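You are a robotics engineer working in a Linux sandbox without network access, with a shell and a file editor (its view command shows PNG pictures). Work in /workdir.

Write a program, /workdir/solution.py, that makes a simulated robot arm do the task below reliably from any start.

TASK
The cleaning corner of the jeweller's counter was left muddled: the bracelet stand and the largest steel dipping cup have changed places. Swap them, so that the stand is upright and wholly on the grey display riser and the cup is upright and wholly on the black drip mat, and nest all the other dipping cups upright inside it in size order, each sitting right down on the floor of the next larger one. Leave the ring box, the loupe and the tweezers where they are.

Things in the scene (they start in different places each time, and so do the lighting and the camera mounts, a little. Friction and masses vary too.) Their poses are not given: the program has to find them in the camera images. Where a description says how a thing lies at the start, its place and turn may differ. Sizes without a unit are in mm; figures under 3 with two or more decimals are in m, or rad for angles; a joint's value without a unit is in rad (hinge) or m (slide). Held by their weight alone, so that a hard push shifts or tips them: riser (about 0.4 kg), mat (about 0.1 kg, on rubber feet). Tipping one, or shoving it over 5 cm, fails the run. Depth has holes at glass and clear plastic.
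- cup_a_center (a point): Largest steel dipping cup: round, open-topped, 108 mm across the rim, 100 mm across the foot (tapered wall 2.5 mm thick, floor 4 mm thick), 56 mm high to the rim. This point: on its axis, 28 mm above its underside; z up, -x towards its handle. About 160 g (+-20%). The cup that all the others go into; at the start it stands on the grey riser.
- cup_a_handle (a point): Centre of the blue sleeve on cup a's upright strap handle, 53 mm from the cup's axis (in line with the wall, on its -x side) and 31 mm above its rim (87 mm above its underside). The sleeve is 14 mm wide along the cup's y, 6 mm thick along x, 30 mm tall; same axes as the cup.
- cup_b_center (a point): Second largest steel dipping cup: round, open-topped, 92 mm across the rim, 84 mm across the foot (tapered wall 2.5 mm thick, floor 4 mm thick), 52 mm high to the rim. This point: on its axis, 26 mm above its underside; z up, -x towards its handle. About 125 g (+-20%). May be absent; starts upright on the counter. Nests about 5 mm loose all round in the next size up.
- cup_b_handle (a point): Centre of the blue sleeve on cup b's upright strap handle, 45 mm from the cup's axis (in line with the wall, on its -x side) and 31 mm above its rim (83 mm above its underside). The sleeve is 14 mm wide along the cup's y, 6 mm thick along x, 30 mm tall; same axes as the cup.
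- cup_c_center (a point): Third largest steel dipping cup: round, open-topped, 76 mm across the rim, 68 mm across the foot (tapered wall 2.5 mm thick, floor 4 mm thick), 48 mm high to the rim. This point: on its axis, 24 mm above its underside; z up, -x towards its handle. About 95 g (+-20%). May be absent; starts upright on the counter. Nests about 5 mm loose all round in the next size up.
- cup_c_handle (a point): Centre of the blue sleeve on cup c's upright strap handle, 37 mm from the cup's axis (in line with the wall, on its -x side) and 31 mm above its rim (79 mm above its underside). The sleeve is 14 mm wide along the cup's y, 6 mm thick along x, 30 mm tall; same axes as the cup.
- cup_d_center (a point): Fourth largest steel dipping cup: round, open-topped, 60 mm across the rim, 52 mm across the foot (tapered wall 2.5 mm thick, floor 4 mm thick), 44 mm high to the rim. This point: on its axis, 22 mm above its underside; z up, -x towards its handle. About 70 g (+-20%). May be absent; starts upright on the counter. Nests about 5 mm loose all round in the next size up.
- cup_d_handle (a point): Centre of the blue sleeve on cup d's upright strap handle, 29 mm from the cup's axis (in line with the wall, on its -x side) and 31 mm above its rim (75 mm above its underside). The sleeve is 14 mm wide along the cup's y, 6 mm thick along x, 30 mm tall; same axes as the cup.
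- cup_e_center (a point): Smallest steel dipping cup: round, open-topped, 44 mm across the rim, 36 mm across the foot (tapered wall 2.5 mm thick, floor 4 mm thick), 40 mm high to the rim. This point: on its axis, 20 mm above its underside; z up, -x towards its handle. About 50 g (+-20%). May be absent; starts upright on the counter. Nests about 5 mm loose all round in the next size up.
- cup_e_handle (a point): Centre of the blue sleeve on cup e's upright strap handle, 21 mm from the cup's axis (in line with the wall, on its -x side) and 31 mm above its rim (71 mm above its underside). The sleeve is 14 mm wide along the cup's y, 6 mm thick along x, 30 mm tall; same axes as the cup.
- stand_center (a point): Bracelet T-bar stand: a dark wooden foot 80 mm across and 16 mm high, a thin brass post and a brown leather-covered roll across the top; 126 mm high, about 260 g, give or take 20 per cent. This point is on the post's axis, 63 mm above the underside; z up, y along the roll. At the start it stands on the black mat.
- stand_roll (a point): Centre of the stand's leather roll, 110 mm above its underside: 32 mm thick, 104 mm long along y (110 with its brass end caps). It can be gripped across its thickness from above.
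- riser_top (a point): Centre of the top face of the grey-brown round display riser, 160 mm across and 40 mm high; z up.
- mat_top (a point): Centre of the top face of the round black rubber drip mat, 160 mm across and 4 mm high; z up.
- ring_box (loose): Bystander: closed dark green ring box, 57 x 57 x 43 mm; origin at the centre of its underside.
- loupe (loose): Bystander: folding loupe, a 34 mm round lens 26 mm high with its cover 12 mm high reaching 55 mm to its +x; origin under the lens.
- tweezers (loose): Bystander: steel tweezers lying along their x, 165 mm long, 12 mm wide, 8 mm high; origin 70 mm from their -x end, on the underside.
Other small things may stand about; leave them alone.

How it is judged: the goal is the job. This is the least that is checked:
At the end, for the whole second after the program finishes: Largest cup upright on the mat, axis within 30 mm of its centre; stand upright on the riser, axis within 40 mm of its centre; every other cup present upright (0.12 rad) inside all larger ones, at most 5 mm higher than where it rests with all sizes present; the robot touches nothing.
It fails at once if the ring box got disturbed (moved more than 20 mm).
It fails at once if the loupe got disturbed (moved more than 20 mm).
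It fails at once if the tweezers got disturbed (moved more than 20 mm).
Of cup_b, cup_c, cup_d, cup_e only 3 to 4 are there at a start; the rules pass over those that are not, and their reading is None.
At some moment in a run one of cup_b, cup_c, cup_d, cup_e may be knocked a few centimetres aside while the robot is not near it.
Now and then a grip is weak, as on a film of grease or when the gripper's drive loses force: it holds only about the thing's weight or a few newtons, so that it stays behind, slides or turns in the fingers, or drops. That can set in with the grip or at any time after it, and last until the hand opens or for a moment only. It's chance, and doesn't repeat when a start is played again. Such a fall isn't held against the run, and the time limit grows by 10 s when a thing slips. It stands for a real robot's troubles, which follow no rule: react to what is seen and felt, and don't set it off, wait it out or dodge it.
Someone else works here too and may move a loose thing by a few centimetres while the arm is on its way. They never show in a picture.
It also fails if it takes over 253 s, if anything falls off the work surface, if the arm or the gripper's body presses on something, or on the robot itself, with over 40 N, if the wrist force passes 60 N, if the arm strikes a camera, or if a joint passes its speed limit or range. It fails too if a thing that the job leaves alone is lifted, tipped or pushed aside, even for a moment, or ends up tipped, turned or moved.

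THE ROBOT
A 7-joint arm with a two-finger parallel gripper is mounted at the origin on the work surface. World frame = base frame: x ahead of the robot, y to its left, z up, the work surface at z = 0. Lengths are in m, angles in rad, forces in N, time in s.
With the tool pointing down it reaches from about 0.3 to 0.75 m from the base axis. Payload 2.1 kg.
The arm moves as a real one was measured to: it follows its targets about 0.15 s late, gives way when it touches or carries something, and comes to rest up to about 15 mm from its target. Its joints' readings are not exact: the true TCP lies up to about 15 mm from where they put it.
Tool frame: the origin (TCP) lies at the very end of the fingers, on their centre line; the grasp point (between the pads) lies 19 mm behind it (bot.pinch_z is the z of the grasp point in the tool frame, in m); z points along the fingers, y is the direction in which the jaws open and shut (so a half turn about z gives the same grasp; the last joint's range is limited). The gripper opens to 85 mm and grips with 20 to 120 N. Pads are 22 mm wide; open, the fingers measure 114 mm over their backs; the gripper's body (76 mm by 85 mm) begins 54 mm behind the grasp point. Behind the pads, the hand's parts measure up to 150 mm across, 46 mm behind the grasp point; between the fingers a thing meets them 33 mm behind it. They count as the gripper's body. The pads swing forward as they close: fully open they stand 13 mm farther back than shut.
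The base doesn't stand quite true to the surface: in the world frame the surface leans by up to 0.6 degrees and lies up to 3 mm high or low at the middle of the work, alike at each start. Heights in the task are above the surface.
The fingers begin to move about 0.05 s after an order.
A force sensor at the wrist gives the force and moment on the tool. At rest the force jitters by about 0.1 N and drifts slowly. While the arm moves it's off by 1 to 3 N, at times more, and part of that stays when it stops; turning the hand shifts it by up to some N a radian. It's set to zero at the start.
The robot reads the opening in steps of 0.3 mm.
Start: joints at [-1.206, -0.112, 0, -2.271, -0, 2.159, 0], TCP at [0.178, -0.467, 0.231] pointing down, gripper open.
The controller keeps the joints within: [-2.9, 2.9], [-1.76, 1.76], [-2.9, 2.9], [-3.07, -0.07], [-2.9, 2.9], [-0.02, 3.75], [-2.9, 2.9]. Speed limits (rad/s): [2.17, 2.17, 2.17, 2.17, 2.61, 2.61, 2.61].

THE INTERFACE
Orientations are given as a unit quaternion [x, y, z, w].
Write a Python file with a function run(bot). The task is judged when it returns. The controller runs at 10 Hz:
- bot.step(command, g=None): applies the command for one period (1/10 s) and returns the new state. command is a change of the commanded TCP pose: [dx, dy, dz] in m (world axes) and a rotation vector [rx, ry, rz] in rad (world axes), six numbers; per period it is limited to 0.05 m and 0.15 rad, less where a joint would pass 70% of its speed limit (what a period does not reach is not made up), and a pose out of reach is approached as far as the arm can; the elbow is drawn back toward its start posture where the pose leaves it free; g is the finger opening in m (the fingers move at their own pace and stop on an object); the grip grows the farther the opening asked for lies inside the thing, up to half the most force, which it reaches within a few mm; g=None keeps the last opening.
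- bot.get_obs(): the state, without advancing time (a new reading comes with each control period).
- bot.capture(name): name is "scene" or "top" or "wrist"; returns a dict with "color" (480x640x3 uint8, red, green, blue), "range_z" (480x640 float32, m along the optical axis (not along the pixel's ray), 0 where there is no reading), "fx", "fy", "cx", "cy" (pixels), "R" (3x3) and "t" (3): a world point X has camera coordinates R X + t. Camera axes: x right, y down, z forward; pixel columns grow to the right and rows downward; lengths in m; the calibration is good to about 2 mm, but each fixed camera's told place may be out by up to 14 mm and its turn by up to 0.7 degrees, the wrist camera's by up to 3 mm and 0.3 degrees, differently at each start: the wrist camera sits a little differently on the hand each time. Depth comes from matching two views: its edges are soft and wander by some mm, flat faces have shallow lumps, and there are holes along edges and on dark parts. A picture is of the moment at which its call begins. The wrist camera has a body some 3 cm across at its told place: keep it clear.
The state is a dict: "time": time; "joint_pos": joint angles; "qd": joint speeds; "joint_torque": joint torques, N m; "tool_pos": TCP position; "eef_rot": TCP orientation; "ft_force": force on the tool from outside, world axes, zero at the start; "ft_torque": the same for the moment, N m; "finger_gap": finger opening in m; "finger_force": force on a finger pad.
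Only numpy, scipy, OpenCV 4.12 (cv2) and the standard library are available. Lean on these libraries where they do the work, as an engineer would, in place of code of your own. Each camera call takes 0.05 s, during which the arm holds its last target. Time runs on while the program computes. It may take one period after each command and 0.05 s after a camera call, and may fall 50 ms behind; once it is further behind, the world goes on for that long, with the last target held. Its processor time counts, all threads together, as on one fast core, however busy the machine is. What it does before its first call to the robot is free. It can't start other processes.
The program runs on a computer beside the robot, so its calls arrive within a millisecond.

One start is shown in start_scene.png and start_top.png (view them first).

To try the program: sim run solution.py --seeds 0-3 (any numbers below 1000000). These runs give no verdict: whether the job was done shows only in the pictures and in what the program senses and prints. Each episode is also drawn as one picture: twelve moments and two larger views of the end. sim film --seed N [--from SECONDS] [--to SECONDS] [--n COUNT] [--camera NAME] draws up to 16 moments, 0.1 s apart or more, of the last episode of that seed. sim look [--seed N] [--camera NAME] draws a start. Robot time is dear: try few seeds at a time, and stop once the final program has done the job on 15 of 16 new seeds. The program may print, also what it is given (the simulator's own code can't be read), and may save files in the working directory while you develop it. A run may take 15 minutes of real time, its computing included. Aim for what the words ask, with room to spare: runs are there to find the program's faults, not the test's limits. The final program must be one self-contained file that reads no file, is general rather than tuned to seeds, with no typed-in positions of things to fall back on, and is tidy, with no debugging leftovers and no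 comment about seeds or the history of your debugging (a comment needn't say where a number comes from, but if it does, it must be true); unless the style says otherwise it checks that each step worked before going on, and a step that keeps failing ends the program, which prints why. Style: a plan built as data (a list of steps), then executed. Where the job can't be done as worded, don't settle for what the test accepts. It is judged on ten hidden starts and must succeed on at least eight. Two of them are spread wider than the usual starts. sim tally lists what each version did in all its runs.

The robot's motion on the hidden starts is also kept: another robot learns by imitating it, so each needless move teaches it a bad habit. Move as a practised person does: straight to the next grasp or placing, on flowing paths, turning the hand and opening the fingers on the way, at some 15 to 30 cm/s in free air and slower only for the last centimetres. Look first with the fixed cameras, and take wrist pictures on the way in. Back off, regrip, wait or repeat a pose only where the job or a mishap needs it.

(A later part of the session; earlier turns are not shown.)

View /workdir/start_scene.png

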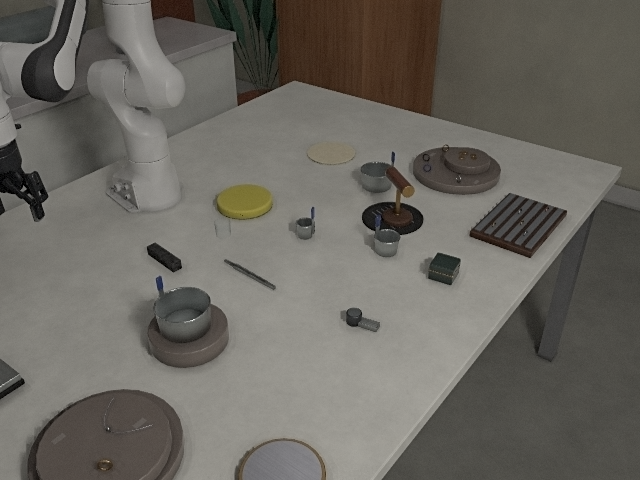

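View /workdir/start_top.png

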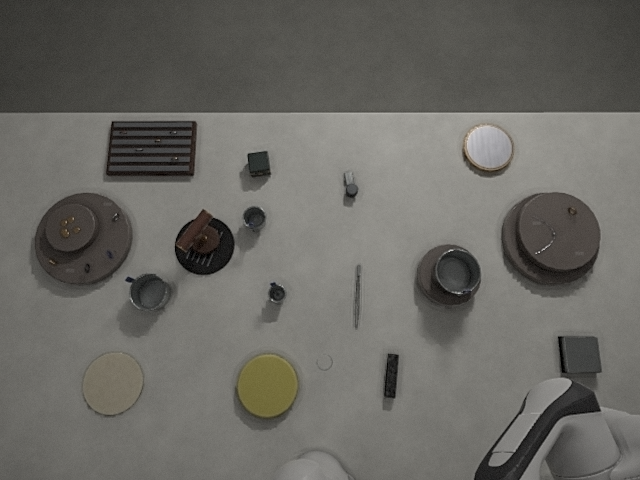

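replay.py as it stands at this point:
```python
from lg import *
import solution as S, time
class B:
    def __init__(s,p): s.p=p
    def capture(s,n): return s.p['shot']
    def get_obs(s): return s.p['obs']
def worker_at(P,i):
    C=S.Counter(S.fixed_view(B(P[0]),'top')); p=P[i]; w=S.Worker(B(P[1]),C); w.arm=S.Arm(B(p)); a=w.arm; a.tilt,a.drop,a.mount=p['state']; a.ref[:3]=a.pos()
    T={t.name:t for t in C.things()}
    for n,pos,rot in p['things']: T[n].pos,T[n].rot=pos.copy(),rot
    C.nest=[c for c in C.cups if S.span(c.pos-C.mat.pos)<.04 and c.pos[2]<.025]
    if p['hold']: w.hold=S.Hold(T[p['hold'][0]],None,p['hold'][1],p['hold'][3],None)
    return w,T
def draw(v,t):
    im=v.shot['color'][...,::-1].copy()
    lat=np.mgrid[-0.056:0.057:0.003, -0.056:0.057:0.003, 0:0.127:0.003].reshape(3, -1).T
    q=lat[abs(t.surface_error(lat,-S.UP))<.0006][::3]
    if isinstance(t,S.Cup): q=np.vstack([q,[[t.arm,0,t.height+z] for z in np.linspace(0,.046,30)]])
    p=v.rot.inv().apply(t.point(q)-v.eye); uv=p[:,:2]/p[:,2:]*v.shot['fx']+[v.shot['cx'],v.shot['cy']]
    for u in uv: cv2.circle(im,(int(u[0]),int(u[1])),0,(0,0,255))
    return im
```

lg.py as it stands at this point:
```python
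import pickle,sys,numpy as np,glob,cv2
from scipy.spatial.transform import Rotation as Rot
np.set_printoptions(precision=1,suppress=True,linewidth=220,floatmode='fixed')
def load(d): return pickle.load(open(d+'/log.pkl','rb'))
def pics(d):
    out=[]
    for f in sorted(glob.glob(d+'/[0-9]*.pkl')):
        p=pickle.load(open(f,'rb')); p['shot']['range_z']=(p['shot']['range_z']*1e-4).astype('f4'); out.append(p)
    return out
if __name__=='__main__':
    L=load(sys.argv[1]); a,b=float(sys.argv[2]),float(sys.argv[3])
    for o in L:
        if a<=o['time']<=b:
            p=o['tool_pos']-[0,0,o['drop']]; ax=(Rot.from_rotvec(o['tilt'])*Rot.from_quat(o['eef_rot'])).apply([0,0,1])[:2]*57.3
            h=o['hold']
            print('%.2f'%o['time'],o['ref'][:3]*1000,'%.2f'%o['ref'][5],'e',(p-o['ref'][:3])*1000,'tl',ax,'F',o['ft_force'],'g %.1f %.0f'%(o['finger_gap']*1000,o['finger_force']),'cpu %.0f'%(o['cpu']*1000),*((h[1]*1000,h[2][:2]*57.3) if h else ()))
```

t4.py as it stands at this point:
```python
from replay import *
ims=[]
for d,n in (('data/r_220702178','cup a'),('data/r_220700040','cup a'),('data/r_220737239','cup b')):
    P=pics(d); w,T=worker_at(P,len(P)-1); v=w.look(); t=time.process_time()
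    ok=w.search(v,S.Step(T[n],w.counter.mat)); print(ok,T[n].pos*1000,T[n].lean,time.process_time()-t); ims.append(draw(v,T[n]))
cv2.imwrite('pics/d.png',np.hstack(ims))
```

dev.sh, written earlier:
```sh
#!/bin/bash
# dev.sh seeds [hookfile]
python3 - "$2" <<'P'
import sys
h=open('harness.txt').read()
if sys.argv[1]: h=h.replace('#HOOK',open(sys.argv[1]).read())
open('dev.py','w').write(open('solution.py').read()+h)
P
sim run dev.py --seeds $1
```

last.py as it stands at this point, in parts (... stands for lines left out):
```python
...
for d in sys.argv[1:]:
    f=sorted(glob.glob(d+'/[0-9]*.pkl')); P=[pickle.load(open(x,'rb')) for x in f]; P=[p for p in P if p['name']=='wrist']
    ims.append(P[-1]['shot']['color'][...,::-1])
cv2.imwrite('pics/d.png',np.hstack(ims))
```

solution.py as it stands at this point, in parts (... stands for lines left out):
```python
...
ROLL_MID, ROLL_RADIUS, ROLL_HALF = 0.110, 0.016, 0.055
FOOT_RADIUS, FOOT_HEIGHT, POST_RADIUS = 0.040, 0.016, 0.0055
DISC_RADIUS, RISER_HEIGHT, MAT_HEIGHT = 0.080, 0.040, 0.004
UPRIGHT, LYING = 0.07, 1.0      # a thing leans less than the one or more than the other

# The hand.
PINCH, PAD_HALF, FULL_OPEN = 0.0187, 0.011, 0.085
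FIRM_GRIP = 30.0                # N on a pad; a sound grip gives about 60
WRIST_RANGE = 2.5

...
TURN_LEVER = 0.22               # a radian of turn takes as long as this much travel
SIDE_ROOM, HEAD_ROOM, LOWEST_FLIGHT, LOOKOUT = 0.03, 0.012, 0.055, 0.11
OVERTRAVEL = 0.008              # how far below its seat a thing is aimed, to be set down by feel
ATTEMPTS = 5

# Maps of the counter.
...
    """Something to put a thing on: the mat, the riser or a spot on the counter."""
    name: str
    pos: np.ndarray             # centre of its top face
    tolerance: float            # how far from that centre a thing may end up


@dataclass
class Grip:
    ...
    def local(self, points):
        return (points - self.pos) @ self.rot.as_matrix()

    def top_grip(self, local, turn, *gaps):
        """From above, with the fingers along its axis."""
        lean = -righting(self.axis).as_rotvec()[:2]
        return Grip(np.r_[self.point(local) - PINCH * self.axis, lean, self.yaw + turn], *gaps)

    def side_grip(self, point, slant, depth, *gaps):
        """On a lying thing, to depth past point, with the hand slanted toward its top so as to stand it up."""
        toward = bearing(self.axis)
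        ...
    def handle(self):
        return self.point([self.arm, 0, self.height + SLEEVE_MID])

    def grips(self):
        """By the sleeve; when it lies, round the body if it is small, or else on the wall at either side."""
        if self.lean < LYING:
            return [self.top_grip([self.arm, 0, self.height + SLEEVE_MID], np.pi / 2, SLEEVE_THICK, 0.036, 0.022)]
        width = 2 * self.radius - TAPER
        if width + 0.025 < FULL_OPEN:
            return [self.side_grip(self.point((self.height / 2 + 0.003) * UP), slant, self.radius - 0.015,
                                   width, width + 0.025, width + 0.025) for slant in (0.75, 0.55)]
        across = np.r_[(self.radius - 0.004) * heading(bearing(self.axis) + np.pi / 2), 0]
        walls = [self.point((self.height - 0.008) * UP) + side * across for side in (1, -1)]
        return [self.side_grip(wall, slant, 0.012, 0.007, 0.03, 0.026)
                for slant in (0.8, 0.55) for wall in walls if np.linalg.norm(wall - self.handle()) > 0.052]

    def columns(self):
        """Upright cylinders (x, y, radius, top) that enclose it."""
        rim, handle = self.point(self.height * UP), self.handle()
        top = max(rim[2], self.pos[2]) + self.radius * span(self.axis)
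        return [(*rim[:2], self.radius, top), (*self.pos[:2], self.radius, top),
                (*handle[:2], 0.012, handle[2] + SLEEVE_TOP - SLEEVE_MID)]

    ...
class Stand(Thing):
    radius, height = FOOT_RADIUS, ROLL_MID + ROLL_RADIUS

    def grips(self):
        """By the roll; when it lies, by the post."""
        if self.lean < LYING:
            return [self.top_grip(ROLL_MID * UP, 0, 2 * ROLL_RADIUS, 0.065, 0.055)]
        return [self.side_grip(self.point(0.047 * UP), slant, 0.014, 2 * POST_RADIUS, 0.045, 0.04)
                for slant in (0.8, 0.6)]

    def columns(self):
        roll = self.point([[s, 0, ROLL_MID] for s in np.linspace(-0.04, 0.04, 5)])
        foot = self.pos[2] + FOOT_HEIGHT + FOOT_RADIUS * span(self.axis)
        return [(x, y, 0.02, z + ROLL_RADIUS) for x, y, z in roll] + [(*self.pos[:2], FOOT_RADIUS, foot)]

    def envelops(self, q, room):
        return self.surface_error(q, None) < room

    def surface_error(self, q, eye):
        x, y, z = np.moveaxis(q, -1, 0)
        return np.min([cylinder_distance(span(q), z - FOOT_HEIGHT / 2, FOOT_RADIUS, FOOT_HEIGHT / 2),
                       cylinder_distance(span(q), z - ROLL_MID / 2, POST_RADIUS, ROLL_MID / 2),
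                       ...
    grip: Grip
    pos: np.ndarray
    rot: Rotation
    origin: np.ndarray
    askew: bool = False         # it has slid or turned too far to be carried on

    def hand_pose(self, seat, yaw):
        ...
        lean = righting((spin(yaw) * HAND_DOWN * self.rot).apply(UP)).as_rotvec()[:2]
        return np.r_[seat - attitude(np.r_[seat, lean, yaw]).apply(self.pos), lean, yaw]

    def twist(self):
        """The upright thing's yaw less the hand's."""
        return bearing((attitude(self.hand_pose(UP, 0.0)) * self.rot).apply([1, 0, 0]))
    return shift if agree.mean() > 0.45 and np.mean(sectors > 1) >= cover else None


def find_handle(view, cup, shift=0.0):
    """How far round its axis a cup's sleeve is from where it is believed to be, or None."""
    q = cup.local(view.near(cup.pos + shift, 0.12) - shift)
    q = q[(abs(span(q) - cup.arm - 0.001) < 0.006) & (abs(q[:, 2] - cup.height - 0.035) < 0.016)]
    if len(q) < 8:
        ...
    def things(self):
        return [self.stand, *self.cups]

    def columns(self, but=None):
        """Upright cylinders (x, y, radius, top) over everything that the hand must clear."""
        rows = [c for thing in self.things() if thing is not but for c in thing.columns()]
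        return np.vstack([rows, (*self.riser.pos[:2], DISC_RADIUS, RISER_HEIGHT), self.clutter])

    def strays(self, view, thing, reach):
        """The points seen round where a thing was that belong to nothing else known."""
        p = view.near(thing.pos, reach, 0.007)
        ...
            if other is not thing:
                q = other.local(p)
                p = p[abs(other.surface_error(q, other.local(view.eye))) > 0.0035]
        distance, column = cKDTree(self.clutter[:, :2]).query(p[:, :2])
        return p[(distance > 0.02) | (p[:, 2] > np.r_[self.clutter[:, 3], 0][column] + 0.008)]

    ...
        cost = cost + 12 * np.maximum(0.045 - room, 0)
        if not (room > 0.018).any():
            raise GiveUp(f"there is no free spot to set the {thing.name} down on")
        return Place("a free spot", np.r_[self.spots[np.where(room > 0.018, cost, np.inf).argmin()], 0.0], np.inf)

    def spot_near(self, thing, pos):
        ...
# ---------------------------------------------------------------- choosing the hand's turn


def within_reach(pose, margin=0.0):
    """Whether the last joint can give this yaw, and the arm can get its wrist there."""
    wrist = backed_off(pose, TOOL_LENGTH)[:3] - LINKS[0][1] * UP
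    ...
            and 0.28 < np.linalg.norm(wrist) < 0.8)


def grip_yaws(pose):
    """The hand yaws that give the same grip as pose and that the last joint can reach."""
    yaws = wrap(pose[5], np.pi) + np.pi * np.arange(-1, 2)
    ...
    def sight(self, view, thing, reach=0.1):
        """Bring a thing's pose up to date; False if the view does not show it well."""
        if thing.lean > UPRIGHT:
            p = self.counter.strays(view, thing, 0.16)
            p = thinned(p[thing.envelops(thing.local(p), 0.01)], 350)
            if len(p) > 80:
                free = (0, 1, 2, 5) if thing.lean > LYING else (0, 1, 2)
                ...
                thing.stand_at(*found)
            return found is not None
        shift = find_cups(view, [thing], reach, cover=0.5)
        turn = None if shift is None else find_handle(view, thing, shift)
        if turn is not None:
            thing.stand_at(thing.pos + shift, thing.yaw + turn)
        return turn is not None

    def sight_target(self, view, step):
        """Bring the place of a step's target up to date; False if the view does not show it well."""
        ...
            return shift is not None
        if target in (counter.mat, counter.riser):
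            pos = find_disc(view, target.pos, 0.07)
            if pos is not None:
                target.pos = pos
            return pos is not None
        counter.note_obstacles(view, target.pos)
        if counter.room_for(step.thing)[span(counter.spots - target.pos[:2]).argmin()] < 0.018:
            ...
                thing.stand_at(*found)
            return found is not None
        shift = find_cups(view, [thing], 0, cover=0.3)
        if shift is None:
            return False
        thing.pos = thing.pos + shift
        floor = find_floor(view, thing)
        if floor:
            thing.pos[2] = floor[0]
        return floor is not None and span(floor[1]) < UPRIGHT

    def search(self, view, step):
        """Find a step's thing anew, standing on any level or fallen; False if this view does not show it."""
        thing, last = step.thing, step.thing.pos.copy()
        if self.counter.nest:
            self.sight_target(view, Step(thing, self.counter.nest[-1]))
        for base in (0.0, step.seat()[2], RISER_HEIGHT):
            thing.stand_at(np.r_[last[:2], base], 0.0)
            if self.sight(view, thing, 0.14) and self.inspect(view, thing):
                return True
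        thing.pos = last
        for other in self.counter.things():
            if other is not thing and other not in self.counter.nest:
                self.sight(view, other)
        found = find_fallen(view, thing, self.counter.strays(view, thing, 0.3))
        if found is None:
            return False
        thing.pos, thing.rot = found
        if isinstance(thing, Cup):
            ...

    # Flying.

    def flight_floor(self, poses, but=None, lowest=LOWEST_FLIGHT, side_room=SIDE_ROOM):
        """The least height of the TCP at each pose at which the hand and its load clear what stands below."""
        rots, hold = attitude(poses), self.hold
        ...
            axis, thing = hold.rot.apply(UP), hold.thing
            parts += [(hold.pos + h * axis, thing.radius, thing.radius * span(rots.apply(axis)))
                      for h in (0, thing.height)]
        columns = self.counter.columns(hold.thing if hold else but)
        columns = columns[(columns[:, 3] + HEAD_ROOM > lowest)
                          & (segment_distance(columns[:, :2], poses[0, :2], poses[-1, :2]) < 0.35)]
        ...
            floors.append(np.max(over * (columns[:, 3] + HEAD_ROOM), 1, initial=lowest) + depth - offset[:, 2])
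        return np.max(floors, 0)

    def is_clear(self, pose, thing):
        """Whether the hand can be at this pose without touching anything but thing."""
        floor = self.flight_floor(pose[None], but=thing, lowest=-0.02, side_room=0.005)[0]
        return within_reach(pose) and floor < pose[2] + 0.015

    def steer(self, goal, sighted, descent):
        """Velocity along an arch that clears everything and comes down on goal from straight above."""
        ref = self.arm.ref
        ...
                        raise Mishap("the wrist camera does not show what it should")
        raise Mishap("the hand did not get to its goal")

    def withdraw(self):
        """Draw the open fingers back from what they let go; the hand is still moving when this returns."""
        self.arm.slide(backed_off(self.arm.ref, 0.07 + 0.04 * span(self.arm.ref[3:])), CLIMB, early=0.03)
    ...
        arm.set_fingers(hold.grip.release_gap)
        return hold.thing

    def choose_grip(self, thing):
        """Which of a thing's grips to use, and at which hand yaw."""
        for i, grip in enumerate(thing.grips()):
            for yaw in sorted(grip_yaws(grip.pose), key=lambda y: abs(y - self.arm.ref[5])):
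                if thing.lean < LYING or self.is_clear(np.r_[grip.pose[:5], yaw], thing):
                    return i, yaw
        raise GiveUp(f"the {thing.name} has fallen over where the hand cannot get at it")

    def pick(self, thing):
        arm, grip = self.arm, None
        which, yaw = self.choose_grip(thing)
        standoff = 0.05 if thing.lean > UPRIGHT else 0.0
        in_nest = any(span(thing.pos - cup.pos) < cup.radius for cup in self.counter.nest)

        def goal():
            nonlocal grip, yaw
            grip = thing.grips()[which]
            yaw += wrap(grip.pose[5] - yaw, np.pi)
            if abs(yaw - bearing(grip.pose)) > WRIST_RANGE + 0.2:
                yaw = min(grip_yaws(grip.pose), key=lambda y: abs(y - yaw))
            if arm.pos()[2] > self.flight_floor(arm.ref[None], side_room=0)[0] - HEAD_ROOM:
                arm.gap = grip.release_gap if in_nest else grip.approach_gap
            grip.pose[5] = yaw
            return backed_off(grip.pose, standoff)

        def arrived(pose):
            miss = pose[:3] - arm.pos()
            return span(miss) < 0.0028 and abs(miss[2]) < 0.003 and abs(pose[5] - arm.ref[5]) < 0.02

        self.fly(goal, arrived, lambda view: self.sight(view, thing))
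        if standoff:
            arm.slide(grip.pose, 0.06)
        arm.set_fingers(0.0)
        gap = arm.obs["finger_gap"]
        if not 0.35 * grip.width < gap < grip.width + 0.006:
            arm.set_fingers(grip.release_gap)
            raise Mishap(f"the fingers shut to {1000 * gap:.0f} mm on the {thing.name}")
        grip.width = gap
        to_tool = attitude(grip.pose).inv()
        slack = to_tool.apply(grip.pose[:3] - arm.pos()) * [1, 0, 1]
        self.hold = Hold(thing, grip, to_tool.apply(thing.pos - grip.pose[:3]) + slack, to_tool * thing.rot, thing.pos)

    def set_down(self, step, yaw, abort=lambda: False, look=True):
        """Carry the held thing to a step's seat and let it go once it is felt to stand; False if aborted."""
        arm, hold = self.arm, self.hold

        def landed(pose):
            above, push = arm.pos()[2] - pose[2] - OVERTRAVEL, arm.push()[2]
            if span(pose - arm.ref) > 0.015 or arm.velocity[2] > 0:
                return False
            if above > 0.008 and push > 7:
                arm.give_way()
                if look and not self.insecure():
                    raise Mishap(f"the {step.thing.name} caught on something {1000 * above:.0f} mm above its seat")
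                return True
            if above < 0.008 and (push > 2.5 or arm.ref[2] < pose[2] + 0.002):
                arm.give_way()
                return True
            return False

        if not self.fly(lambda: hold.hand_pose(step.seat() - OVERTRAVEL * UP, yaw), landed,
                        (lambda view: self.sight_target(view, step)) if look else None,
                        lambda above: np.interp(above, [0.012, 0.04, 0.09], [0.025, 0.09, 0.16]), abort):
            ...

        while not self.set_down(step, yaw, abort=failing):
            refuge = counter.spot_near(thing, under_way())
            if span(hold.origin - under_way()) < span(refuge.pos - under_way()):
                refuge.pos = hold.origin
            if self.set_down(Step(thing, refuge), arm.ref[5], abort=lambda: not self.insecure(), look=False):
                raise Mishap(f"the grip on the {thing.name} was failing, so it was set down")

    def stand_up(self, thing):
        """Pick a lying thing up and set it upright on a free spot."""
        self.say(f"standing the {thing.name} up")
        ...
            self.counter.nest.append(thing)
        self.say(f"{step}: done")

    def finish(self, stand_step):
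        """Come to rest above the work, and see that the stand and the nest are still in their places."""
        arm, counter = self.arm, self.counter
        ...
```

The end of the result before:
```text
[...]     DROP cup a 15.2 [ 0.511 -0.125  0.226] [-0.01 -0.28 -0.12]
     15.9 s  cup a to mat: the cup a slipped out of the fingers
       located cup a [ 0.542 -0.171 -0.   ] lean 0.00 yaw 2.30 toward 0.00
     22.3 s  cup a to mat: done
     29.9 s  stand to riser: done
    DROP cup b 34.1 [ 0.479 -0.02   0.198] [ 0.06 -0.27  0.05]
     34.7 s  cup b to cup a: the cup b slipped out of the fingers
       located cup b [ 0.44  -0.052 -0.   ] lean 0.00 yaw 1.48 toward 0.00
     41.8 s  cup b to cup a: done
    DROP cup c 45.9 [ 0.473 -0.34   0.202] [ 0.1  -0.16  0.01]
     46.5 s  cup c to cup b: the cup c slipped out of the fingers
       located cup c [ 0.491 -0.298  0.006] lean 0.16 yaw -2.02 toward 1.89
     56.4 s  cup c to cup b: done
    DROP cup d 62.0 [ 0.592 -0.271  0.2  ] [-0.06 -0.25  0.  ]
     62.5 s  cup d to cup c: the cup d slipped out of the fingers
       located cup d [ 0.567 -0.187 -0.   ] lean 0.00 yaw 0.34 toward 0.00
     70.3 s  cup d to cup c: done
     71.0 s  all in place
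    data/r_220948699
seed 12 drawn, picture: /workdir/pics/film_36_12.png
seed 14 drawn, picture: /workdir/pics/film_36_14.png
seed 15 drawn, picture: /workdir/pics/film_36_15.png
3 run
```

```bash
cd /workdir; cat > shots.py <<'E'
from replay import *
# dir name t1 t2 ...
P=pics(sys.argv[1]); ims=[]
for t in map(float,sys.argv[3:]):
    i=min(range(2,len(P)),key=lambda i:abs(P[i]['obs']['time']-t)+9*(P[i]['name']!='wrist')); w,T=worker_at(P,i); w.hold=None; im=draw(w.look(),T[sys.argv[2]]); cv2.putText(im,'%.1f'%P[i]['obs']['time'],(5,20),0,.7,(0,255,255)); ims.append(im)
while len(ims)%3: ims.append(ims[0]*0)
cv2.imwrite('pics/d.png',np.vstack([np.hstack(ims[i:i+3]) for i in range(0,len(ims),3)]))
E
python3 shots.py data/r_220898357 'cup b' 35.3 36 39.4 43 44 45; cp pics/d.png pics/d1.png;  python3 shots.py data/r_220939473 'cup b' 34 37 45; python3 lg.py data/r_220939473 36 40 | cut -c1-110 | awk 'NR%2'; python3 lg.py data/r_220939473 27 29| cut -c1-110
```

View /workdir/pics/d1.png

View /workdir/pics/d.png

```text
36.53 [641.9  61.8 297.0] -1.27 e [-3.3  2.6 -1.3] tl [-0.1  0.5] F [-0.1  0.3 -0.0] g 22.1 0 cpu 538
36.73 [641.9  61.8 297.0] -1.27 e [-2.0  2.2 -0.7] tl [-0.1  0.5] F [ 0.3 -0.0 -0.0] g 22.1 0 cpu 1
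37.58 [641.8  62.1 291.0] -1.27 e [-2.7  0.7 -0.0] tl [-1.0  0.5] F [ 0.1 -0.1  2.0] g 22.1 0 cpu 1
37.83 [641.0  63.7 265.4] -1.25 e [-3.4 -1.9 -9.0] tl [-6.5  3.6] F [ 0.1 -0.4 -0.9] g 22.1 0 cpu 12
38.02 [639.6  66.5 248.0] -1.23 e [-3.3 -2.8 -2.9] tl [-13.3   9.8] F [0.0 0.2 0.8] g 22.1 0 cpu 0
38.27 [638.5  68.8 240.6] -1.21 e [ 2.3 -0.3  0.1] tl [-20.8  17.8] F [-0.7 -1.0 -0.3] g 22.1 0 cpu 0
38.52 [638.0  70.0 231.7] -1.20 e [ 1.6 13.7  2.2] tl [-26.6  21.2] F [ 1.2  1.1 -0.6] g 22.1 0 cpu 12
38.73 [637.7  70.7 210.4] -1.19 e [-5.9 17.8  9.5] tl [-30.4  24.1] F [1.2 2.1 1.4] g 22.1 0 cpu 1
38.98 [637.5  71.5 182.5] -1.19 e [-10.8  -1.2   3.3] tl [-32.3  29.4] F [-0.3 -1.7 -0.6] g 22.1 0 cpu 1
39.23 [637.5  72.1 161.5] -1.19 e [-18.8   4.8  -1.4] tl [-34.1  31.1] F [-0.3  0.2 -1.4] g 22.1 0 cpu 16
39.42 [637.5  72.2 157.1] -1.19 e [-22.2   7.2   6.7] tl [-34.8  30.1] F [0.3 0.7 0.3] g 22.1 0 cpu 2
39.62 [637.5  72.2 152.7] -1.19 e [-22.5  -0.3   2.2] tl [-34.8  29.6] F [ 0.5 -0.3 -0.5] g 22.1 0 cpu 0
39.83 [637.5  72.2 148.3] -1.19 e [-20.9  -4.1   4.2] tl [-34.4  30.4] F [ 0.1 -0.7  0.4] g 22.1 0 cpu 2
27.01 [351.8 253.4  66.2] -1.22 e [ 2.4  1.0 -0.4] tl [0.2 0.1] F [-0.3  0.1  0.5] g 4.8 60 cpu 0
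27.11 [351.8 253.4  66.2] -1.22 e [ 2.4  0.9 -0.4] tl [0.2 0.1] F [-0.8 -0.4  2.4] g 4.8 60 cpu 7 [  0.0 -45.0
27.21 [351.8 253.4  72.2] -1.22 e [ 2.2  0.8 -6.3] tl [0.2 0.0] F [-0.1  0.2 -1.7] g 5.3 29 cpu 2 [  0.0 -45.0
27.31 [351.8 253.4  84.2] -1.22 e [  2.4   0.7 -14.7] tl [ 0.1 -0.1] F [ 0.8 -0.5 -2.0] g 5.6 28 cpu 0 [  0.0 
27.41 [351.8 253.5  84.2] -1.22 e [ 3.7  1.8 -7.0] tl [ 0.3 -0.2] F [ 0.1  0.2 -1.1] g 5.6 27 cpu 0 [  0.0 -45
27.51 [351.7 253.5  78.3] -1.22 e [4.9 3.4 3.1] tl [0.8 0.0] F [ 0.4  0.7 -0.2] g 5.6 27 cpu 2 [  0.0 -45.0  6
27.61 [351.7 253.5  73.8] -1.22 e [2.9 2.0 6.0] tl [ 0.6 -0.1] F [ 1.7  0.7 -1.2] g 5.6 27 cpu 0 [  0.0 -45.0 
27.71 [351.7 253.5  71.0] -1.22 e [-0.7 -2.2  5.4] tl [ 0.1 -0.4] F [ 0.1 -0.4 -1.3] g 5.6 27 cpu 2 [  0.0 -45
27.81 [351.7 253.5  68.2] -1.22 e [-3.0 -4.9  4.9] tl [-0.2 -0.6] F [-1.1 -0.3 -1.7] g 5.6 27 cpu 1 [  0.0 -45
27.91 [351.7 253.5  65.7] -1.22 e [-3.2 -4.6  4.3] tl [-0.3 -0.5] F [-0.2  0.7 -1.8] g 5.6 27 cpu 0 [  0.0 -45
28.01 [351.7 253.5  63.5] -1.22 e [-2.8 -3.1  3.2] tl [-0.2 -0.2] F [ 0.1  0.2 -1.8] g 5.6 27 cpu 2 [  0.0 -45
28.11 [351.7 253.5  61.3] -1.22 e [-1.7 -1.4  3.2] tl [0.0 0.1] F [-0.7 -0.6  2.9] g 5.6 28 cpu 0 [  0.0 -45.0
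28.21 [351.7 253.5  59.5] -1.22 e [-1.1 -0.7  4.1] tl [0.1 0.3] F [-1.0  0.0  2.6] g 5.6 27 cpu 1 [  0.0 -45.0
28.31 [351.7 253.5  64.5] -1.22 e [-0.9 -0.5 -0.9] tl [0.1 0.3] F [-0.1  0.4 -0.0] g 11.4 0 cpu 0
28.41 [351.7 253.5  64.5] -1.22 e [-0.2  0.1 -0.4] tl [0.2 0.3] F [-0.3  0.1 -0.0] g 21.8 0 cpu 1
28.56 [351.7 253.5  64.5] -1.22 e [0.1 0.4 0.2] tl [0.4 0.1] F [-0.2  0.3 -0.4] g 22.1 0 cpu 28
28.66 [351.7 253.5  70.5] -1.22 e [ 0.7  0.5 -5.2] tl [0.3 0.1] F [-0.9 -0.3 -0.9] g 22.1 0 cpu 0
28.76 [351.7 253.5  82.5] -1.22 e [  2.7   1.8 -12.0] tl [0.2 0.1] F [-0.3  0.3 -2.2] g 22.1 0 cpu 1
28.91 [351.7 253.5 100.5] -1.22 e [ 7.9  6.7 -7.5] tl [0.4 0.2] F [0.7 0.6 1.3] g 22.1 0 cpu 12
```

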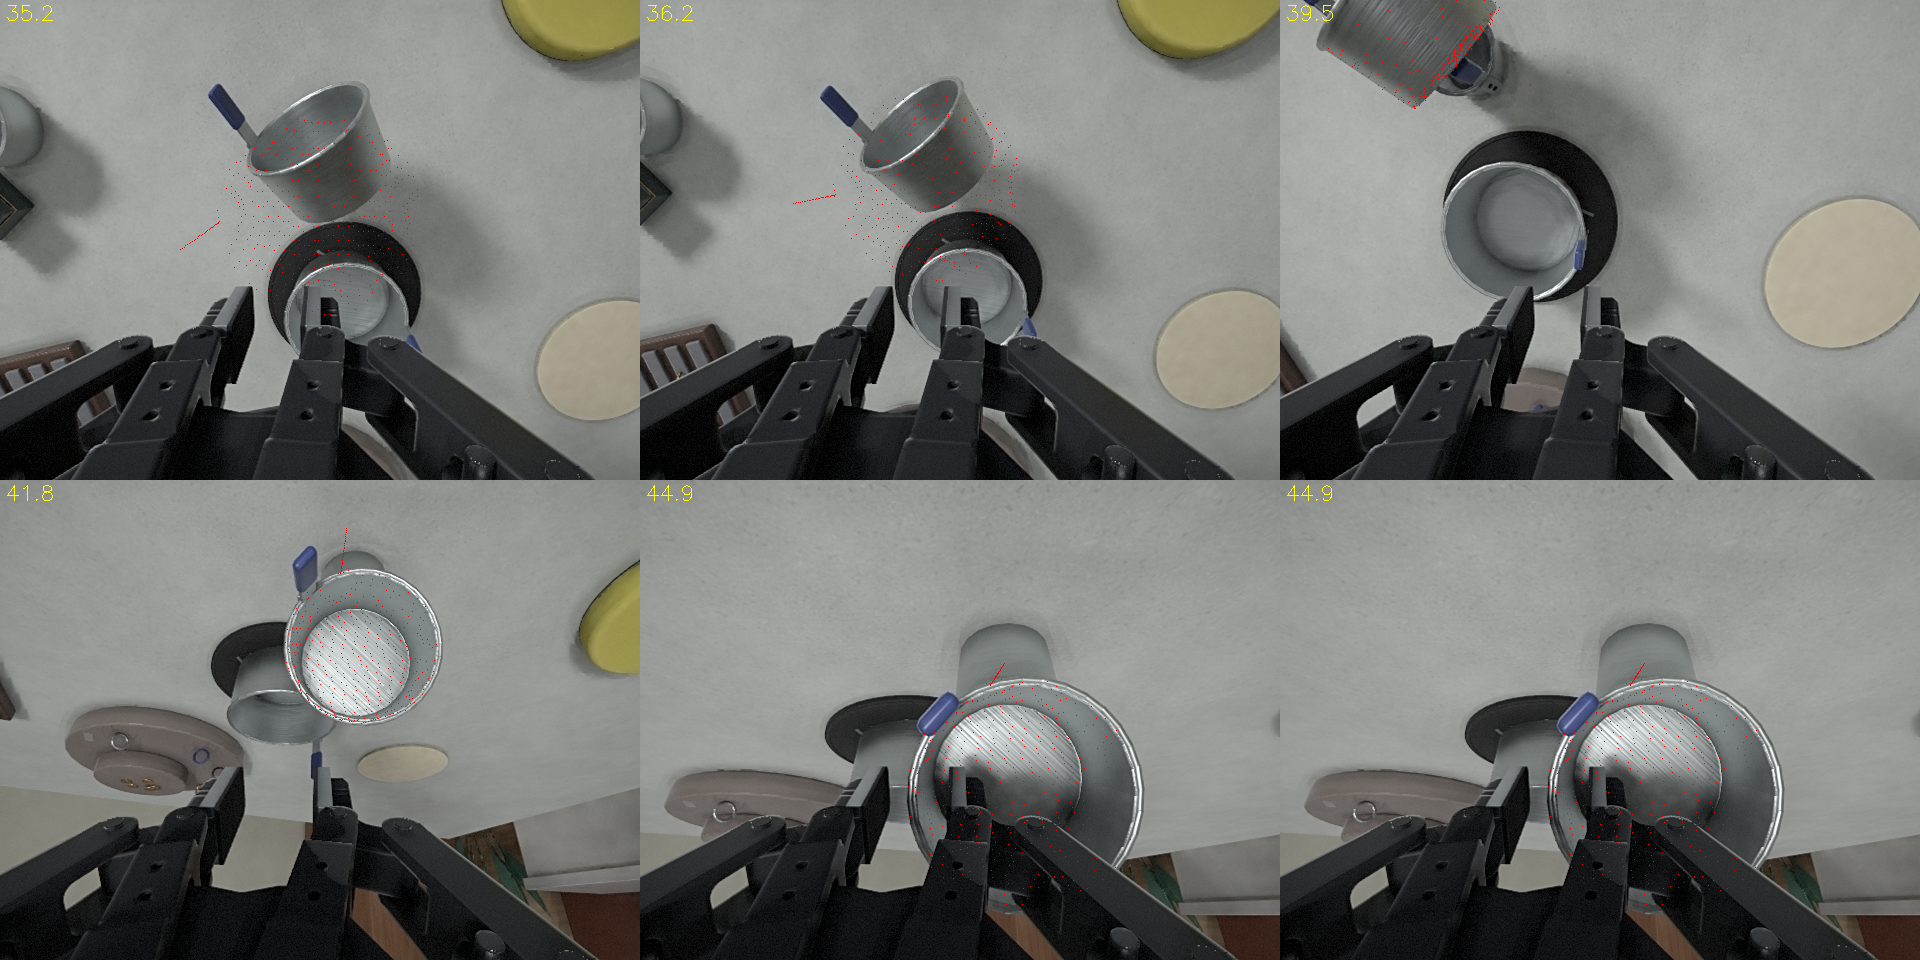

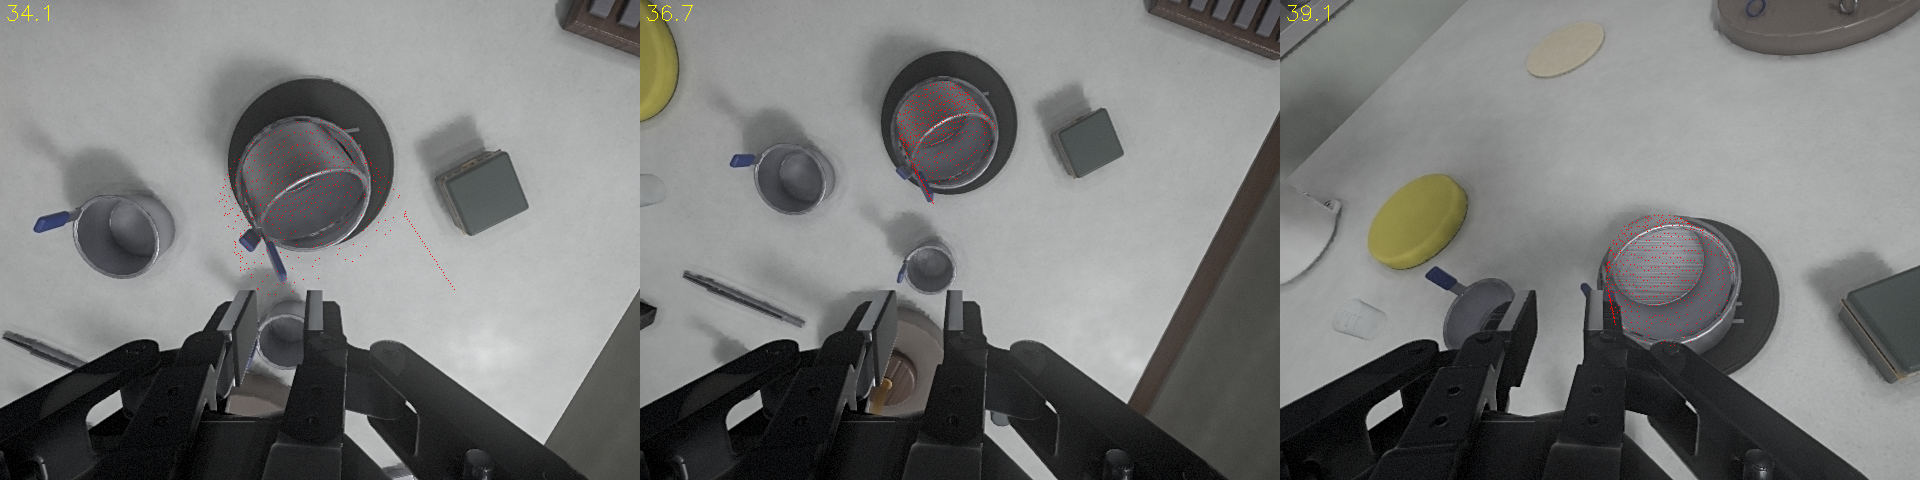

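```bash
cd /workdir; python3 - <<'E'
s=open('solution.py').read()
def rep(a,b):
    global s
    assert s.count(a)==1,(s.count(a),a)
    s=s.replace(a,b)
def between(a,b,new):
    global s
    i=s.index(a); j=s.index(b,i); s=s[:i]+new+s[j:]
rep("UPRIGHT, LYING = 0.07, 1.0      # a thing leans less than the one or more than the other","UPRIGHT, LYING = 0.07, 1.0      # the most lean of an upright thing and the least of a lying one")
rep("FIRM_GRIP = 30.0 ","FIRM_GRIP = 40.0 ")
rep("ATTEMPTS = 5","ATTEMPTS = 6")
rep('''    tolerance: float            # how far from that centre a thing may end up
''','''    tolerance: float            # how far from that centre a thing may end up
    sighted: bool = False       # the wrist camera has borne pos out
''')
rep("0.0], np.inf)","0.0], 0.03)")
between("    def top_grip(","    def side_grip(",'''    def top_grip(self, point, jaws, slant, *gaps):
        """From its top, with the jaws along its x or y axis and the hand turned about them by slant."""
        rot = self.rot * Rotation.from_rotvec(slant * np.eye(3)[jaws]) * spin(np.pi / 2 * (jaws == 0))
        lean = righting(rot.apply(UP))
        pose = np.r_[point, -lean.as_rotvec()[:2], bearing((lean * rot).apply([1, 0, 0]))]
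        return Grip(backed_off(pose, -PINCH), *gaps)

''')
between('''    def grips(self):
        """By the sleeve;''',"    def columns(self):",'''    def grips(self):
        """Across the sleeve; a lying cup also round its body if that is small, or else on its wall."""
        up = self.rot.inv().apply(UP)
        tilt = np.arctan2(-up[1], up[2])
        grips = [self.top_grip(self.handle(), 0, np.clip(share * tilt, -0.8, 0.8), SLEEVE_THICK, 0.036, 0.022)
                 for share in (0, 0.5, 0.8)]
        if self.lean < LYING:
            return grips
        width = 2 * self.radius - TAPER
        if width + 0.025 < FULL_OPEN:
            return grips + [self.side_grip(self.point((self.height / 2 + 0.003) * UP), slant, self.radius - 0.015,
                                           width, width + 0.025, width + 0.025) for slant in (0.75, 0.55)]
        across = np.r_[(self.radius - 0.004) * heading(bearing(self.axis) + np.pi / 2), 0]
        walls = [self.point((self.height - 0.008) * UP) + side * across for side in (1, -1)]
        return grips + [self.side_grip(wall, slant, 0.012, WALL, 0.03, 0.026) for slant in (0.8, 0.55)
                        for wall in walls if np.linalg.norm(wall - self.handle()) > 0.052]

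''')
rep("self.top_grip(ROLL_MID * UP, 0, 2 * ROLL_RADIUS","self.top_grip(self.point(ROLL_MID * UP), 1, 0, 2 * ROLL_RADIUS")
rep('''    def twist(self):''','''    def slanted(self):
        """Whether the hand has to lean well over for the thing to be upright."""
        return self.rot.apply(UP)[2] > -np.cos(0.2)

    def twist(self):''')
between("def within_reach(","def grip_yaws",'''def within_reach(pose):
    """Whether the last joint can give this pose's yaw, and the arm can get its wrist there."""
    wrist = backed_off(pose, TOOL_LENGTH)[:3] - LINKS[0][1] * UP
    return (abs(pose[5] - bearing(pose)) < WRIST_RANGE - 0.6 * span(pose[3:]) and span(pose[3:]) < 1.1
            and 0.28 < np.linalg.norm(wrist) < 0.765)


''')
rep('''    def columns(self, but=None):
        """Upright cylinders (x, y, radius, top) over everything that the hand must clear."""
        rows = [c for thing in self.things() if thing is not but for c in thing.columns()]
        return np.vstack([rows, (''','''    def columns(self, but):
        """Upright cylinders (x, y, radius, top) over everything but the things given."""
        rows = [c for thing in self.things() if thing not in but for c in thing.columns()]
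        return np.vstack([*rows, (''')
rep("def flight_floor(self, poses, but=None,","def flight_floor(self, poses, but=(),")
rep("self.counter.columns(hold.thing if hold else but)","self.counter.columns([*but, hold and hold.thing])")
between("    def is_clear(","    def steer(",'''    def is_clear(self, pose, but=()):
        """Whether the hand can take this pose without touching anything but the things given."""
        floor = self.flight_floor(pose[None], but, lowest=0.0, side_room=0.005)[0]
        return within_reach(pose) and floor < pose[2] + 0.008

''')
between("    def steer(","    def withdraw(",'''    def steer(self, goal, sighted, descent, slack):
        """Velocity along an arch that clears everything and comes down on goal from straight above.

        The descent slows while the hand is more than slack off its line.
        """
        ref = self.arm.ref
        way = (goal - ref) * [1, 1, 0, 1, 1, 1]
        turn = np.linalg.norm(way[3:])
        length, off_line = max(span(way), TURN_LEVER * turn, 1e-9), max(span(way), 0.06 * turn)
        landing = sighted and off_line < 0.015
        shares = np.linspace(0, 1, int(length / 0.01) + 2)
        floor = self.flight_floor(ref + shares[:, None] * way)
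        blocked = floor > ref[2]
        free = length if landing or not blocked.any() else shares[max(blocked.argmax() - 1, 0)] * length
        velocity = way / length * braking(free, SPEED)
        lookout = goal[2] + np.clip(0.03 + length, 0 if sighted else 0.08, LOOKOUT)
        height = max(floor.max() + min(0.025, 0.003 + 0.4 * length), lookout)
        if landing:
            height = min(np.interp(off_line, [slack, 0.015], [goal[2], height]), max(ref[2], goal[2]))
            if ref[2] < floor[0] + 0.01:
                descent *= np.interp(span(self.arm.error()), [slack, 2 * slack], [1, 0.2])
        rise = height - ref[2]
        velocity[2] = braking(rise, CLIMB) if rise > 0 else -braking(-rise, descent)
        return velocity

    def fly(self, goal, arrived, sight=None, sighted=True, descent=lambda above: CLIMB, slack=0.009,
            abort=lambda: False):
        """Fly to goal() until arrived(goal); False if aborted.

        On the way in, sight(view) keeps the goal true, and the hand stays high until the goal is sighted.
        """
        arm, since_look, misses = self.arm, 0, 0
        for _ in range(150):
            self.mind_hold()
            pose = goal()
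            if sighted and arrived(pose):
                return True
            if abort():
                return False
            arm.move(self.steer(pose, sighted, descent(arm.ref[2] - pose[2]), slack))
            arm.mind_bumps()
            since_look += 1
            close = sight is not None and span(pose - arm.ref) < 0.16
            due = since_look >= 3 if close else self.hold is not None and since_look >= 10
            if due and (arm.ref[2] - pose[2] > 0.028 or not sighted):
                since_look = 0
                view = self.look()
                if close and sight(view):
                    sighted = True
                elif not sighted and np.linalg.norm(arm.velocity) < 0.03:
                    misses += 1
                    if misses > 1:
                        raise Mishap("the wrist camera does not show what it should")
        raise Mishap("the hand did not get to its goal")

''')
between("    def choose_grip(","    def set_down(",'''    def choose_grip(self, thing):
        """Which of a thing's grips to use, and at which hand yaw."""
        for i, grip in enumerate(thing.grips()):
            for yaw in sorted(grip_yaws(grip.pose), key=lambda y: abs(y - self.arm.ref[5])):
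                pose = np.r_[grip.pose[:5], yaw]
                if thing.lean < 0.25 or self.is_clear(pose, but=[thing, *self.counter.cups]):
                    return i, yaw
        raise GiveUp(f"the {thing.name} has fallen where the hand cannot get at it")

    def pick(self, thing, sighted):
        arm, counter = self.arm, self.counter
        which, yaw = self.choose_grip(thing)
        grip = thing.grips()[which]
        standoff = 0.05 if thing.lean > UPRIGHT else 0.0
        in_nest = any(span(thing.pos - cup.pos) < cup.radius for cup in counter.nest)

        def goal():
            nonlocal grip, yaw
            grip = thing.grips()[which]
            yaw += wrap(grip.pose[5] - yaw, np.pi)
            if abs(yaw - bearing(grip.pose)) > WRIST_RANGE + 0.2:
                yaw = min(grip_yaws(grip.pose), key=lambda y: abs(y - yaw))
            if arm.pos()[2] > self.flight_floor(arm.ref[None], side_room=0)[0] - HEAD_ROOM:
                arm.gap = grip.release_gap if in_nest else grip.approach_gap
            grip.pose[5] = yaw
            return backed_off(grip.pose, standoff)

        def sight(view):
            for support in (counter.mat, counter.riser):
                if not support.sighted and span(support.pos - thing.pos) < DISC_RADIUS:
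                    self.sight_target(view, Step(thing, support))
            return self.sight(view, thing)

        def arrived(pose):
            miss = pose[:3] - arm.pos()
            return span(miss) < 0.0032 + grip.width / 15 and abs(miss[2]) < 0.005 and abs(pose[5] - arm.ref[5]) < 0.03

        self.fly(goal, arrived, sight, sighted)
        if standoff:
            arm.gap = grip.release_gap if in_nest else grip.approach_gap
            arm.slide(grip.pose, 0.06)
        arm.gap = 0.0
        arm.move(np.r_[(grip.pose[:3] - arm.ref[:3]) / DT, 0, 0, 0])
        arm.set_fingers(0.0)
        gap = arm.obs["finger_gap"]
        if not max(grip.width - 0.006, 0.0008) < gap < grip.width + 0.008 or arm.obs["finger_force"] < 2:
            arm.set_fingers(grip.release_gap)
            raise Mishap(f"the fingers shut to {1000 * gap:.0f} mm on the {thing.name}")
        grip.width = gap
        to_tool = attitude(grip.pose).inv()
        off_centre = to_tool.apply(grip.pose[:3] - arm.pos()) * [1, 0, 1]
        self.hold = Hold(thing, grip, to_tool.apply(thing.pos - grip.pose[:3]) + off_centre, to_tool * thing.rot,
                         thing.pos if thing.lean < UPRIGHT else None)

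''')
rep("    origin: np.ndarray\n","    origin: np.ndarray          # None if it did not stand upright there\n")
between("        if not self.fly(lambda: hold.hand_pose","            return False\n        thing = self.let_go()",'''        nesting = isinstance(step.target, Cup)
        if not self.fly(lambda: hold.hand_pose(step.seat() - OVERTRAVEL * UP, yaw), landed,
                        sight=(lambda view: self.sight_target(view, step)) if look else None,
                        sighted=not nesting and (step.target.sighted or not look),
                        descent=lambda above: np.interp(above, [0.012, 0.04, 0.09], [0.03, 0.10, 0.16]),
                        slack=0.005 if nesting else 0.009, abort=abort):
''')
rep("if span(hold.origin - under_way()) <","if hold.origin is not None and span(hold.origin - under_way()) <")
rep('''            if pos is not None:
                target.pos = pos
''','''            if pos is not None:
                target.pos, target.sighted = pos, True
''')
between("    def stand_up(","    def finish(",'''    def stand_up(self):
        """Set a thing that is held aslant upright on a free spot, to be gripped anew."""
        arm, hold = self.arm, self.hold
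        self.say(f"standing the {hold.thing.name} up")
        cost = span(self.counter.spots - arm.ref[:2])
        for _ in range(12):
            step = Step(hold.thing, self.counter.free_spot(hold.thing, cost))
            for yaw in sorted(placing_yaws(step.seat())[::2], key=lambda y: abs(y - arm.ref[5])):
                if self.is_clear(hold.hand_pose(step.seat(), yaw)):
                    self.set_down(step, yaw)
                    self.withdraw()
                    return
            cost = cost + (span(self.counter.spots - step.seat()[:2]) < 0.04)
        raise GiveUp(f"there is no room for the hand to stand the {hold.thing.name} up")

    # Steps.

    def attempt(self, step, later, lost):
        """One try at a step; if lost, the thing is first looked for and may turn out to be in place."""
        thing = step.thing
        if not self.hold:
            if lost:
                self.locate(step)
                if not step.fault():
                    return
            self.pick(thing, sighted=lost)
        if self.hold.slanted():
            self.stand_up()
            self.pick(thing, sighted=False)
        self.place(step, later)
        self.withdraw()
        if not self.inspect(self.look(), thing):
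            raise Mishap(f"the {thing.name} does not stand where it was let go")
        if fault := step.fault():
            raise Mishap(fault)

    def carry_out(self, step, later, lost=False):
        for _ in range(ATTEMPTS):
            try:
                self.attempt(step, later, lost)
            except Mishap as mishap:
                self.say(f"{step}: {mishap}")
                self.arm.halt()
                lost = True
            else:
                if isinstance(step.thing, Cup):
                    self.counter.nest.append(step.thing)
                self.say(f"{step}: done")
                return
        raise GiveUp(f"{step} failed {ATTEMPTS} times")

''')
rep('''        turn = None if shift is None else find_handle(view, thing, shift)
        if turn is not None:
            thing.stand_at(thing.pos + shift, thing.yaw + turn)
        return turn is not None
''','''        if shift is None:
            return False
        thing.pos = thing.pos + shift
        turn = find_handle(view, thing)
        if turn is not None:
            thing.rot = thing.rot * spin(turn if abs(turn) * thing.arm > 0.002 else turn / 2)
        return turn is not None
''')
rep("def find_handle(view, cup, shift=0.0):","def find_handle(view, cup):")
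rep("cup.local(view.near(cup.pos + shift, 0.12) - shift)","cup.local(view.near(cup.pos, 0.12))")
between("    def search(","        found = find_fallen",'''    def search(self, view, step):
        """Find a step's thing anew, standing on any level or fallen; False if this view does not show it."""
        counter, thing, last = self.counter, step.thing, step.thing.pos.copy()
        if counter.nest:
            self.sight_target(view, Step(thing, counter.nest[-1]))
        for other in counter.things():
            if other is not thing and other not in counter.nest:
                self.sight(view, other)
        counter.mask_others(view, thing)
        for base in (0.0, step.seat()[2], RISER_HEIGHT):
            thing.stand_at(np.r_[last[:2], base], 0.0)
            if self.sight(view, thing, 0.14) and self.inspect(view, thing):
                return True
        thing.pos = last
''')
rep("self.counter.strays(view, thing, 0.3))","counter.strays(view, thing.pos, 0.3))")
rep("            p = self.counter.strays(view, thing, 0.16)\n","            p = self.counter.strays(view, thing.pos, 0.16)\n")
between("    def strays(","        distance, column",'''    def mask_others(self, view, thing):
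        """Leave out of a view the points that lie on any cup or stand but thing."""
        raised = view.valid & (view.points[..., 2] > 0.007)
        p = view.points[raised].astype(float)
        errors = [abs(t.surface_error(t.local(p), t.local(view.eye))) for t in self.things() if t is not thing]
        view.valid[raised] = np.min(errors, 0) > 0.0025

    def strays(self, view, centre, reach):
        """The raised points seen round centre that belong neither to the riser nor to the clutter."""
        p = view.near(centre, reach, 0.007)
        p = p[(span(p - self.riser.pos) > DISC_RADIUS + 0.008) | (p[:, 2] > RISER_HEIGHT + 0.003)]
''')
open('solution.py','w').write(s)
E
python3 t4.py; sed -i "s/_WHO=.*/_WHO=['stand','cup c','cup d','cup e']/" hook_drop.txt; ./dev.sh 16-19 hook_drop.txt > out.txt; cat out.txt
```

```text
True [497.4 167.4  49.4] 1.5032492214276607 0.34938969799999997
True [ 481.6 -133.8   49.7] 1.4641599590889545 0.4896108939999999
False [582.4 196.7 139.1] 0.0 0.639343684
seed 16: ran (77.97 s, 7.42 s of it while the program computed)
  peaks (forces smoothed over 0.04 s; joint_speed as a share of its limit): {'wrist_N': 7.29, 'joint_speed': 0.72}; upsets: ['cup_b was moved 20 mm at 2.9 s']
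  printed:
    plan: stand to a free spot; cup a to mat; stand to riser; cup b to cup a; cup c to cup b; cup d to cup c; cup e to cup d
    DROP stand 6.2 [0.67  0.129 0.221] [-0.03 -0.28  0.02]
      7.0 s  stand to a free spot: the stand slipped out of the fingers
       located stand [ 0.648  0.073 -0.   ] lean 0.00 yaw 2.96 toward 0.00
     12.8 s  stand to a free spot: the hand met something
     15.1 s  stand to a free spot: done
     22.7 s  cup a to mat: done
     30.1 s  stand to riser: done
     37.4 s  cup b to cup a: done
    DROP cup c 43.1 [ 0.508 -0.151  0.204] [0.14 0.24 0.  ]
     43.7 s  cup c to cup b: the cup c slipped out of the fingers
       located cup c [ 0.482 -0.067 -0.   ] lean 0.00 yaw -0.61 toward 0.00
     50.0 s  cup c to cup b: done
    DROP cup d 55.1 [0.665 0.197 0.194] [ 0.06 -0.02 -0.04]
     55.8 s  cup d to cup c: the cup d slipped out of the fingers
       located cup d [0.477 0.09  0.037] lean 1.55 yaw -0.90 toward 3.09
     69.1 s  cup d to cup c: the fingers shut to 1 mm on the cup d
    stopped: the cup d is nowhere to be seen
    data/r_221166344
seed 17: ran (82.51 s, 3.31 s of it while the program computed)
  peaks (forces smoothed over 0.04 s; joint_speed as a share of its limit): {'wrist_N': 10.59, 'joint_speed': 0.7}; upsets: ['cup_d knocked at 37.3 s']
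  printed:
    plan: stand to a free spot; cup a to mat; stand to riser; cup b to cup a; cup d to cup b; cup e to cup d
    DROP stand 4.5 [ 0.445 -0.172  0.193] [-0.06  0.27  0.01]
      5.4 s  stand to a free spot: the stand slipped out of the fingers
       located stand [ 0.434 -0.193  0.041] lean 1.76 yaw -0.28 toward -1.86
     11.9 s  standing the stand up
     24.4 s  stand to a free spot: done
     31.8 s  cup a to mat: done
     38.4 s  stand to riser: done
     46.4 s  cup b to cup a: done
    DROP cup d 52.6 [ 0.426 -0.047  0.201] [ 0.03 -0.28  0.  ]
     53.2 s  cup d to cup b: the cup d slipped out of the fingers
       located cup d [ 0.403 -0.108  0.025] lean 1.46 yaw -2.48 toward -2.49
     58.6 s  standing the cup d up
     70.3 s  cup d to cup b: done
    DROP cup e 75.0 [ 0.443 -0.277  0.187] [ 0.04  0.02 -0.1 ]
     75.7 s  cup e to cup d: the cup e slipped out of the fingers
    stopped: the cup e is nowhere to be seen
    data/r_221167984
seed 18: ran (60.33 s, 3.78 s of it while the program computed)
  peaks (forces smoothed over 0.04 s; joint_speed as a share of its limit): {'wrist_N': 8.33, 'joint_speed': 0.68}; upsets: ['cup_c knocked at 7.2 s', 'cup_b was moved 35 mm at 31.7 s']
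  printed:
    plan: stand to a free spot; cup a to mat; stand to riser; cup b to cup a; cup c to cup b; cup d to cup c; cup e to cup d
    DROP stand 6.9 [0.569 0.103 0.191] [-0.11 -0.24  0.  ]
      7.7 s  stand to a free spot: the stand slipped out of the fingers
       located stand [ 0.548  0.111 -0.   ] lean 0.00 yaw -3.13 toward 0.00
     13.1 s  stand to a free spot: done
     21.2 s  cup a to mat: done
     25.3 s  stand to riser: the grip on the stand was failing, so it was set down
       located stand [ 0.522  0.003 -0.   ] lean 0.00 yaw -3.13 toward 0.00
     30.5 s  stand to riser: done
     39.8 s  cup b to cup a: done
    DROP cup c 44.9 [0.648 0.248 0.156] [ 0.    0.01 -0.16]
     45.4 s  cup c to cup b: the cup c slipped out of the fingers
       located cup c [0.633 0.281 0.012] lean 0.00 yaw -1.37 toward 0.00
     45.4 s  cup c to cup b: done
    DROP cup d 49.1 [0.542 0.218 0.195] [0.19 0.11 0.03]
     49.8 s  cup d to cup c: the cup d slipped out of the fingers
    stopped: the cup d is nowhere to be seen
    data/r_221173239
seed 19: ran (72.93 s, 2.08 s of it while the program computed)
  peaks (forces smoothed over 0.04 s; joint_speed as a share of its limit): {'wrist_N': 9.39, 'joint_speed': 0.62}; upsets: ['cup_e knocked at 11.5 s']
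  printed:
    plan: stand to a free spot; cup a to mat; stand to riser; cup b to cup a; cup c to cup b; cup d to cup c; cup e to cup d
    DROP stand 6.6 [0.47  0.094 0.166] [-0.04 -0.03 -0.12]
      7.6 s  stand to a free spot: the stand slipped out of the fingers
       located stand [0.474 0.128 0.   ] lean 0.00 yaw 2.65 toward 0.00
     13.1 s  stand to a free spot: done
     19.6 s  cup a to mat: the hand met something
     20.3 s  cup a to mat: done
     27.2 s  stand to riser: done
     35.9 s  cup b to cup a: done
    DROP cup c 40.4 [0.633 0.224 0.204] [ 0.06 -0.09 -0.04]
     40.9 s  cup c to cup b: the cup c slipped out of the fingers
       located cup c [0.611 0.204 0.043] lean 0.68 yaw 1.29 toward -1.26
     49.8 s  cup c to cup b: done
    DROP cup d 53.7 [0.582 0.041 0.199] [0.05 0.24 0.02]
     54.3 s  cup d to cup c: the cup d slipped out of the fingers
       located cup d [ 0.552  0.102 -0.   ] lean 0.00 yaw 1.25 toward 0.00
     61.2 s  cup d to cup c: done
    DROP cup e 65.7 [0.616 0.162 0.151] [ 0.    0.01 -0.15]
     66.3 s  cup e to cup d: the cup e slipped out of the fingers
       located cup e [0.618 0.182 0.021] lean 0.00 yaw -1.72 toward 0.00
     70.6 s  cup e to cup d: done
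     71.5 s  all in place
    data/r_221200187
seed 16 drawn, picture: /workdir/pics/film_40_16.png
seed 17 drawn, picture: /workdir/pics/film_40_17.png
seed 18 drawn, picture: /workdir/pics/film_40_18.png
seed 19 drawn, picture: /workdir/pics/film_40_19.png
4 run
```

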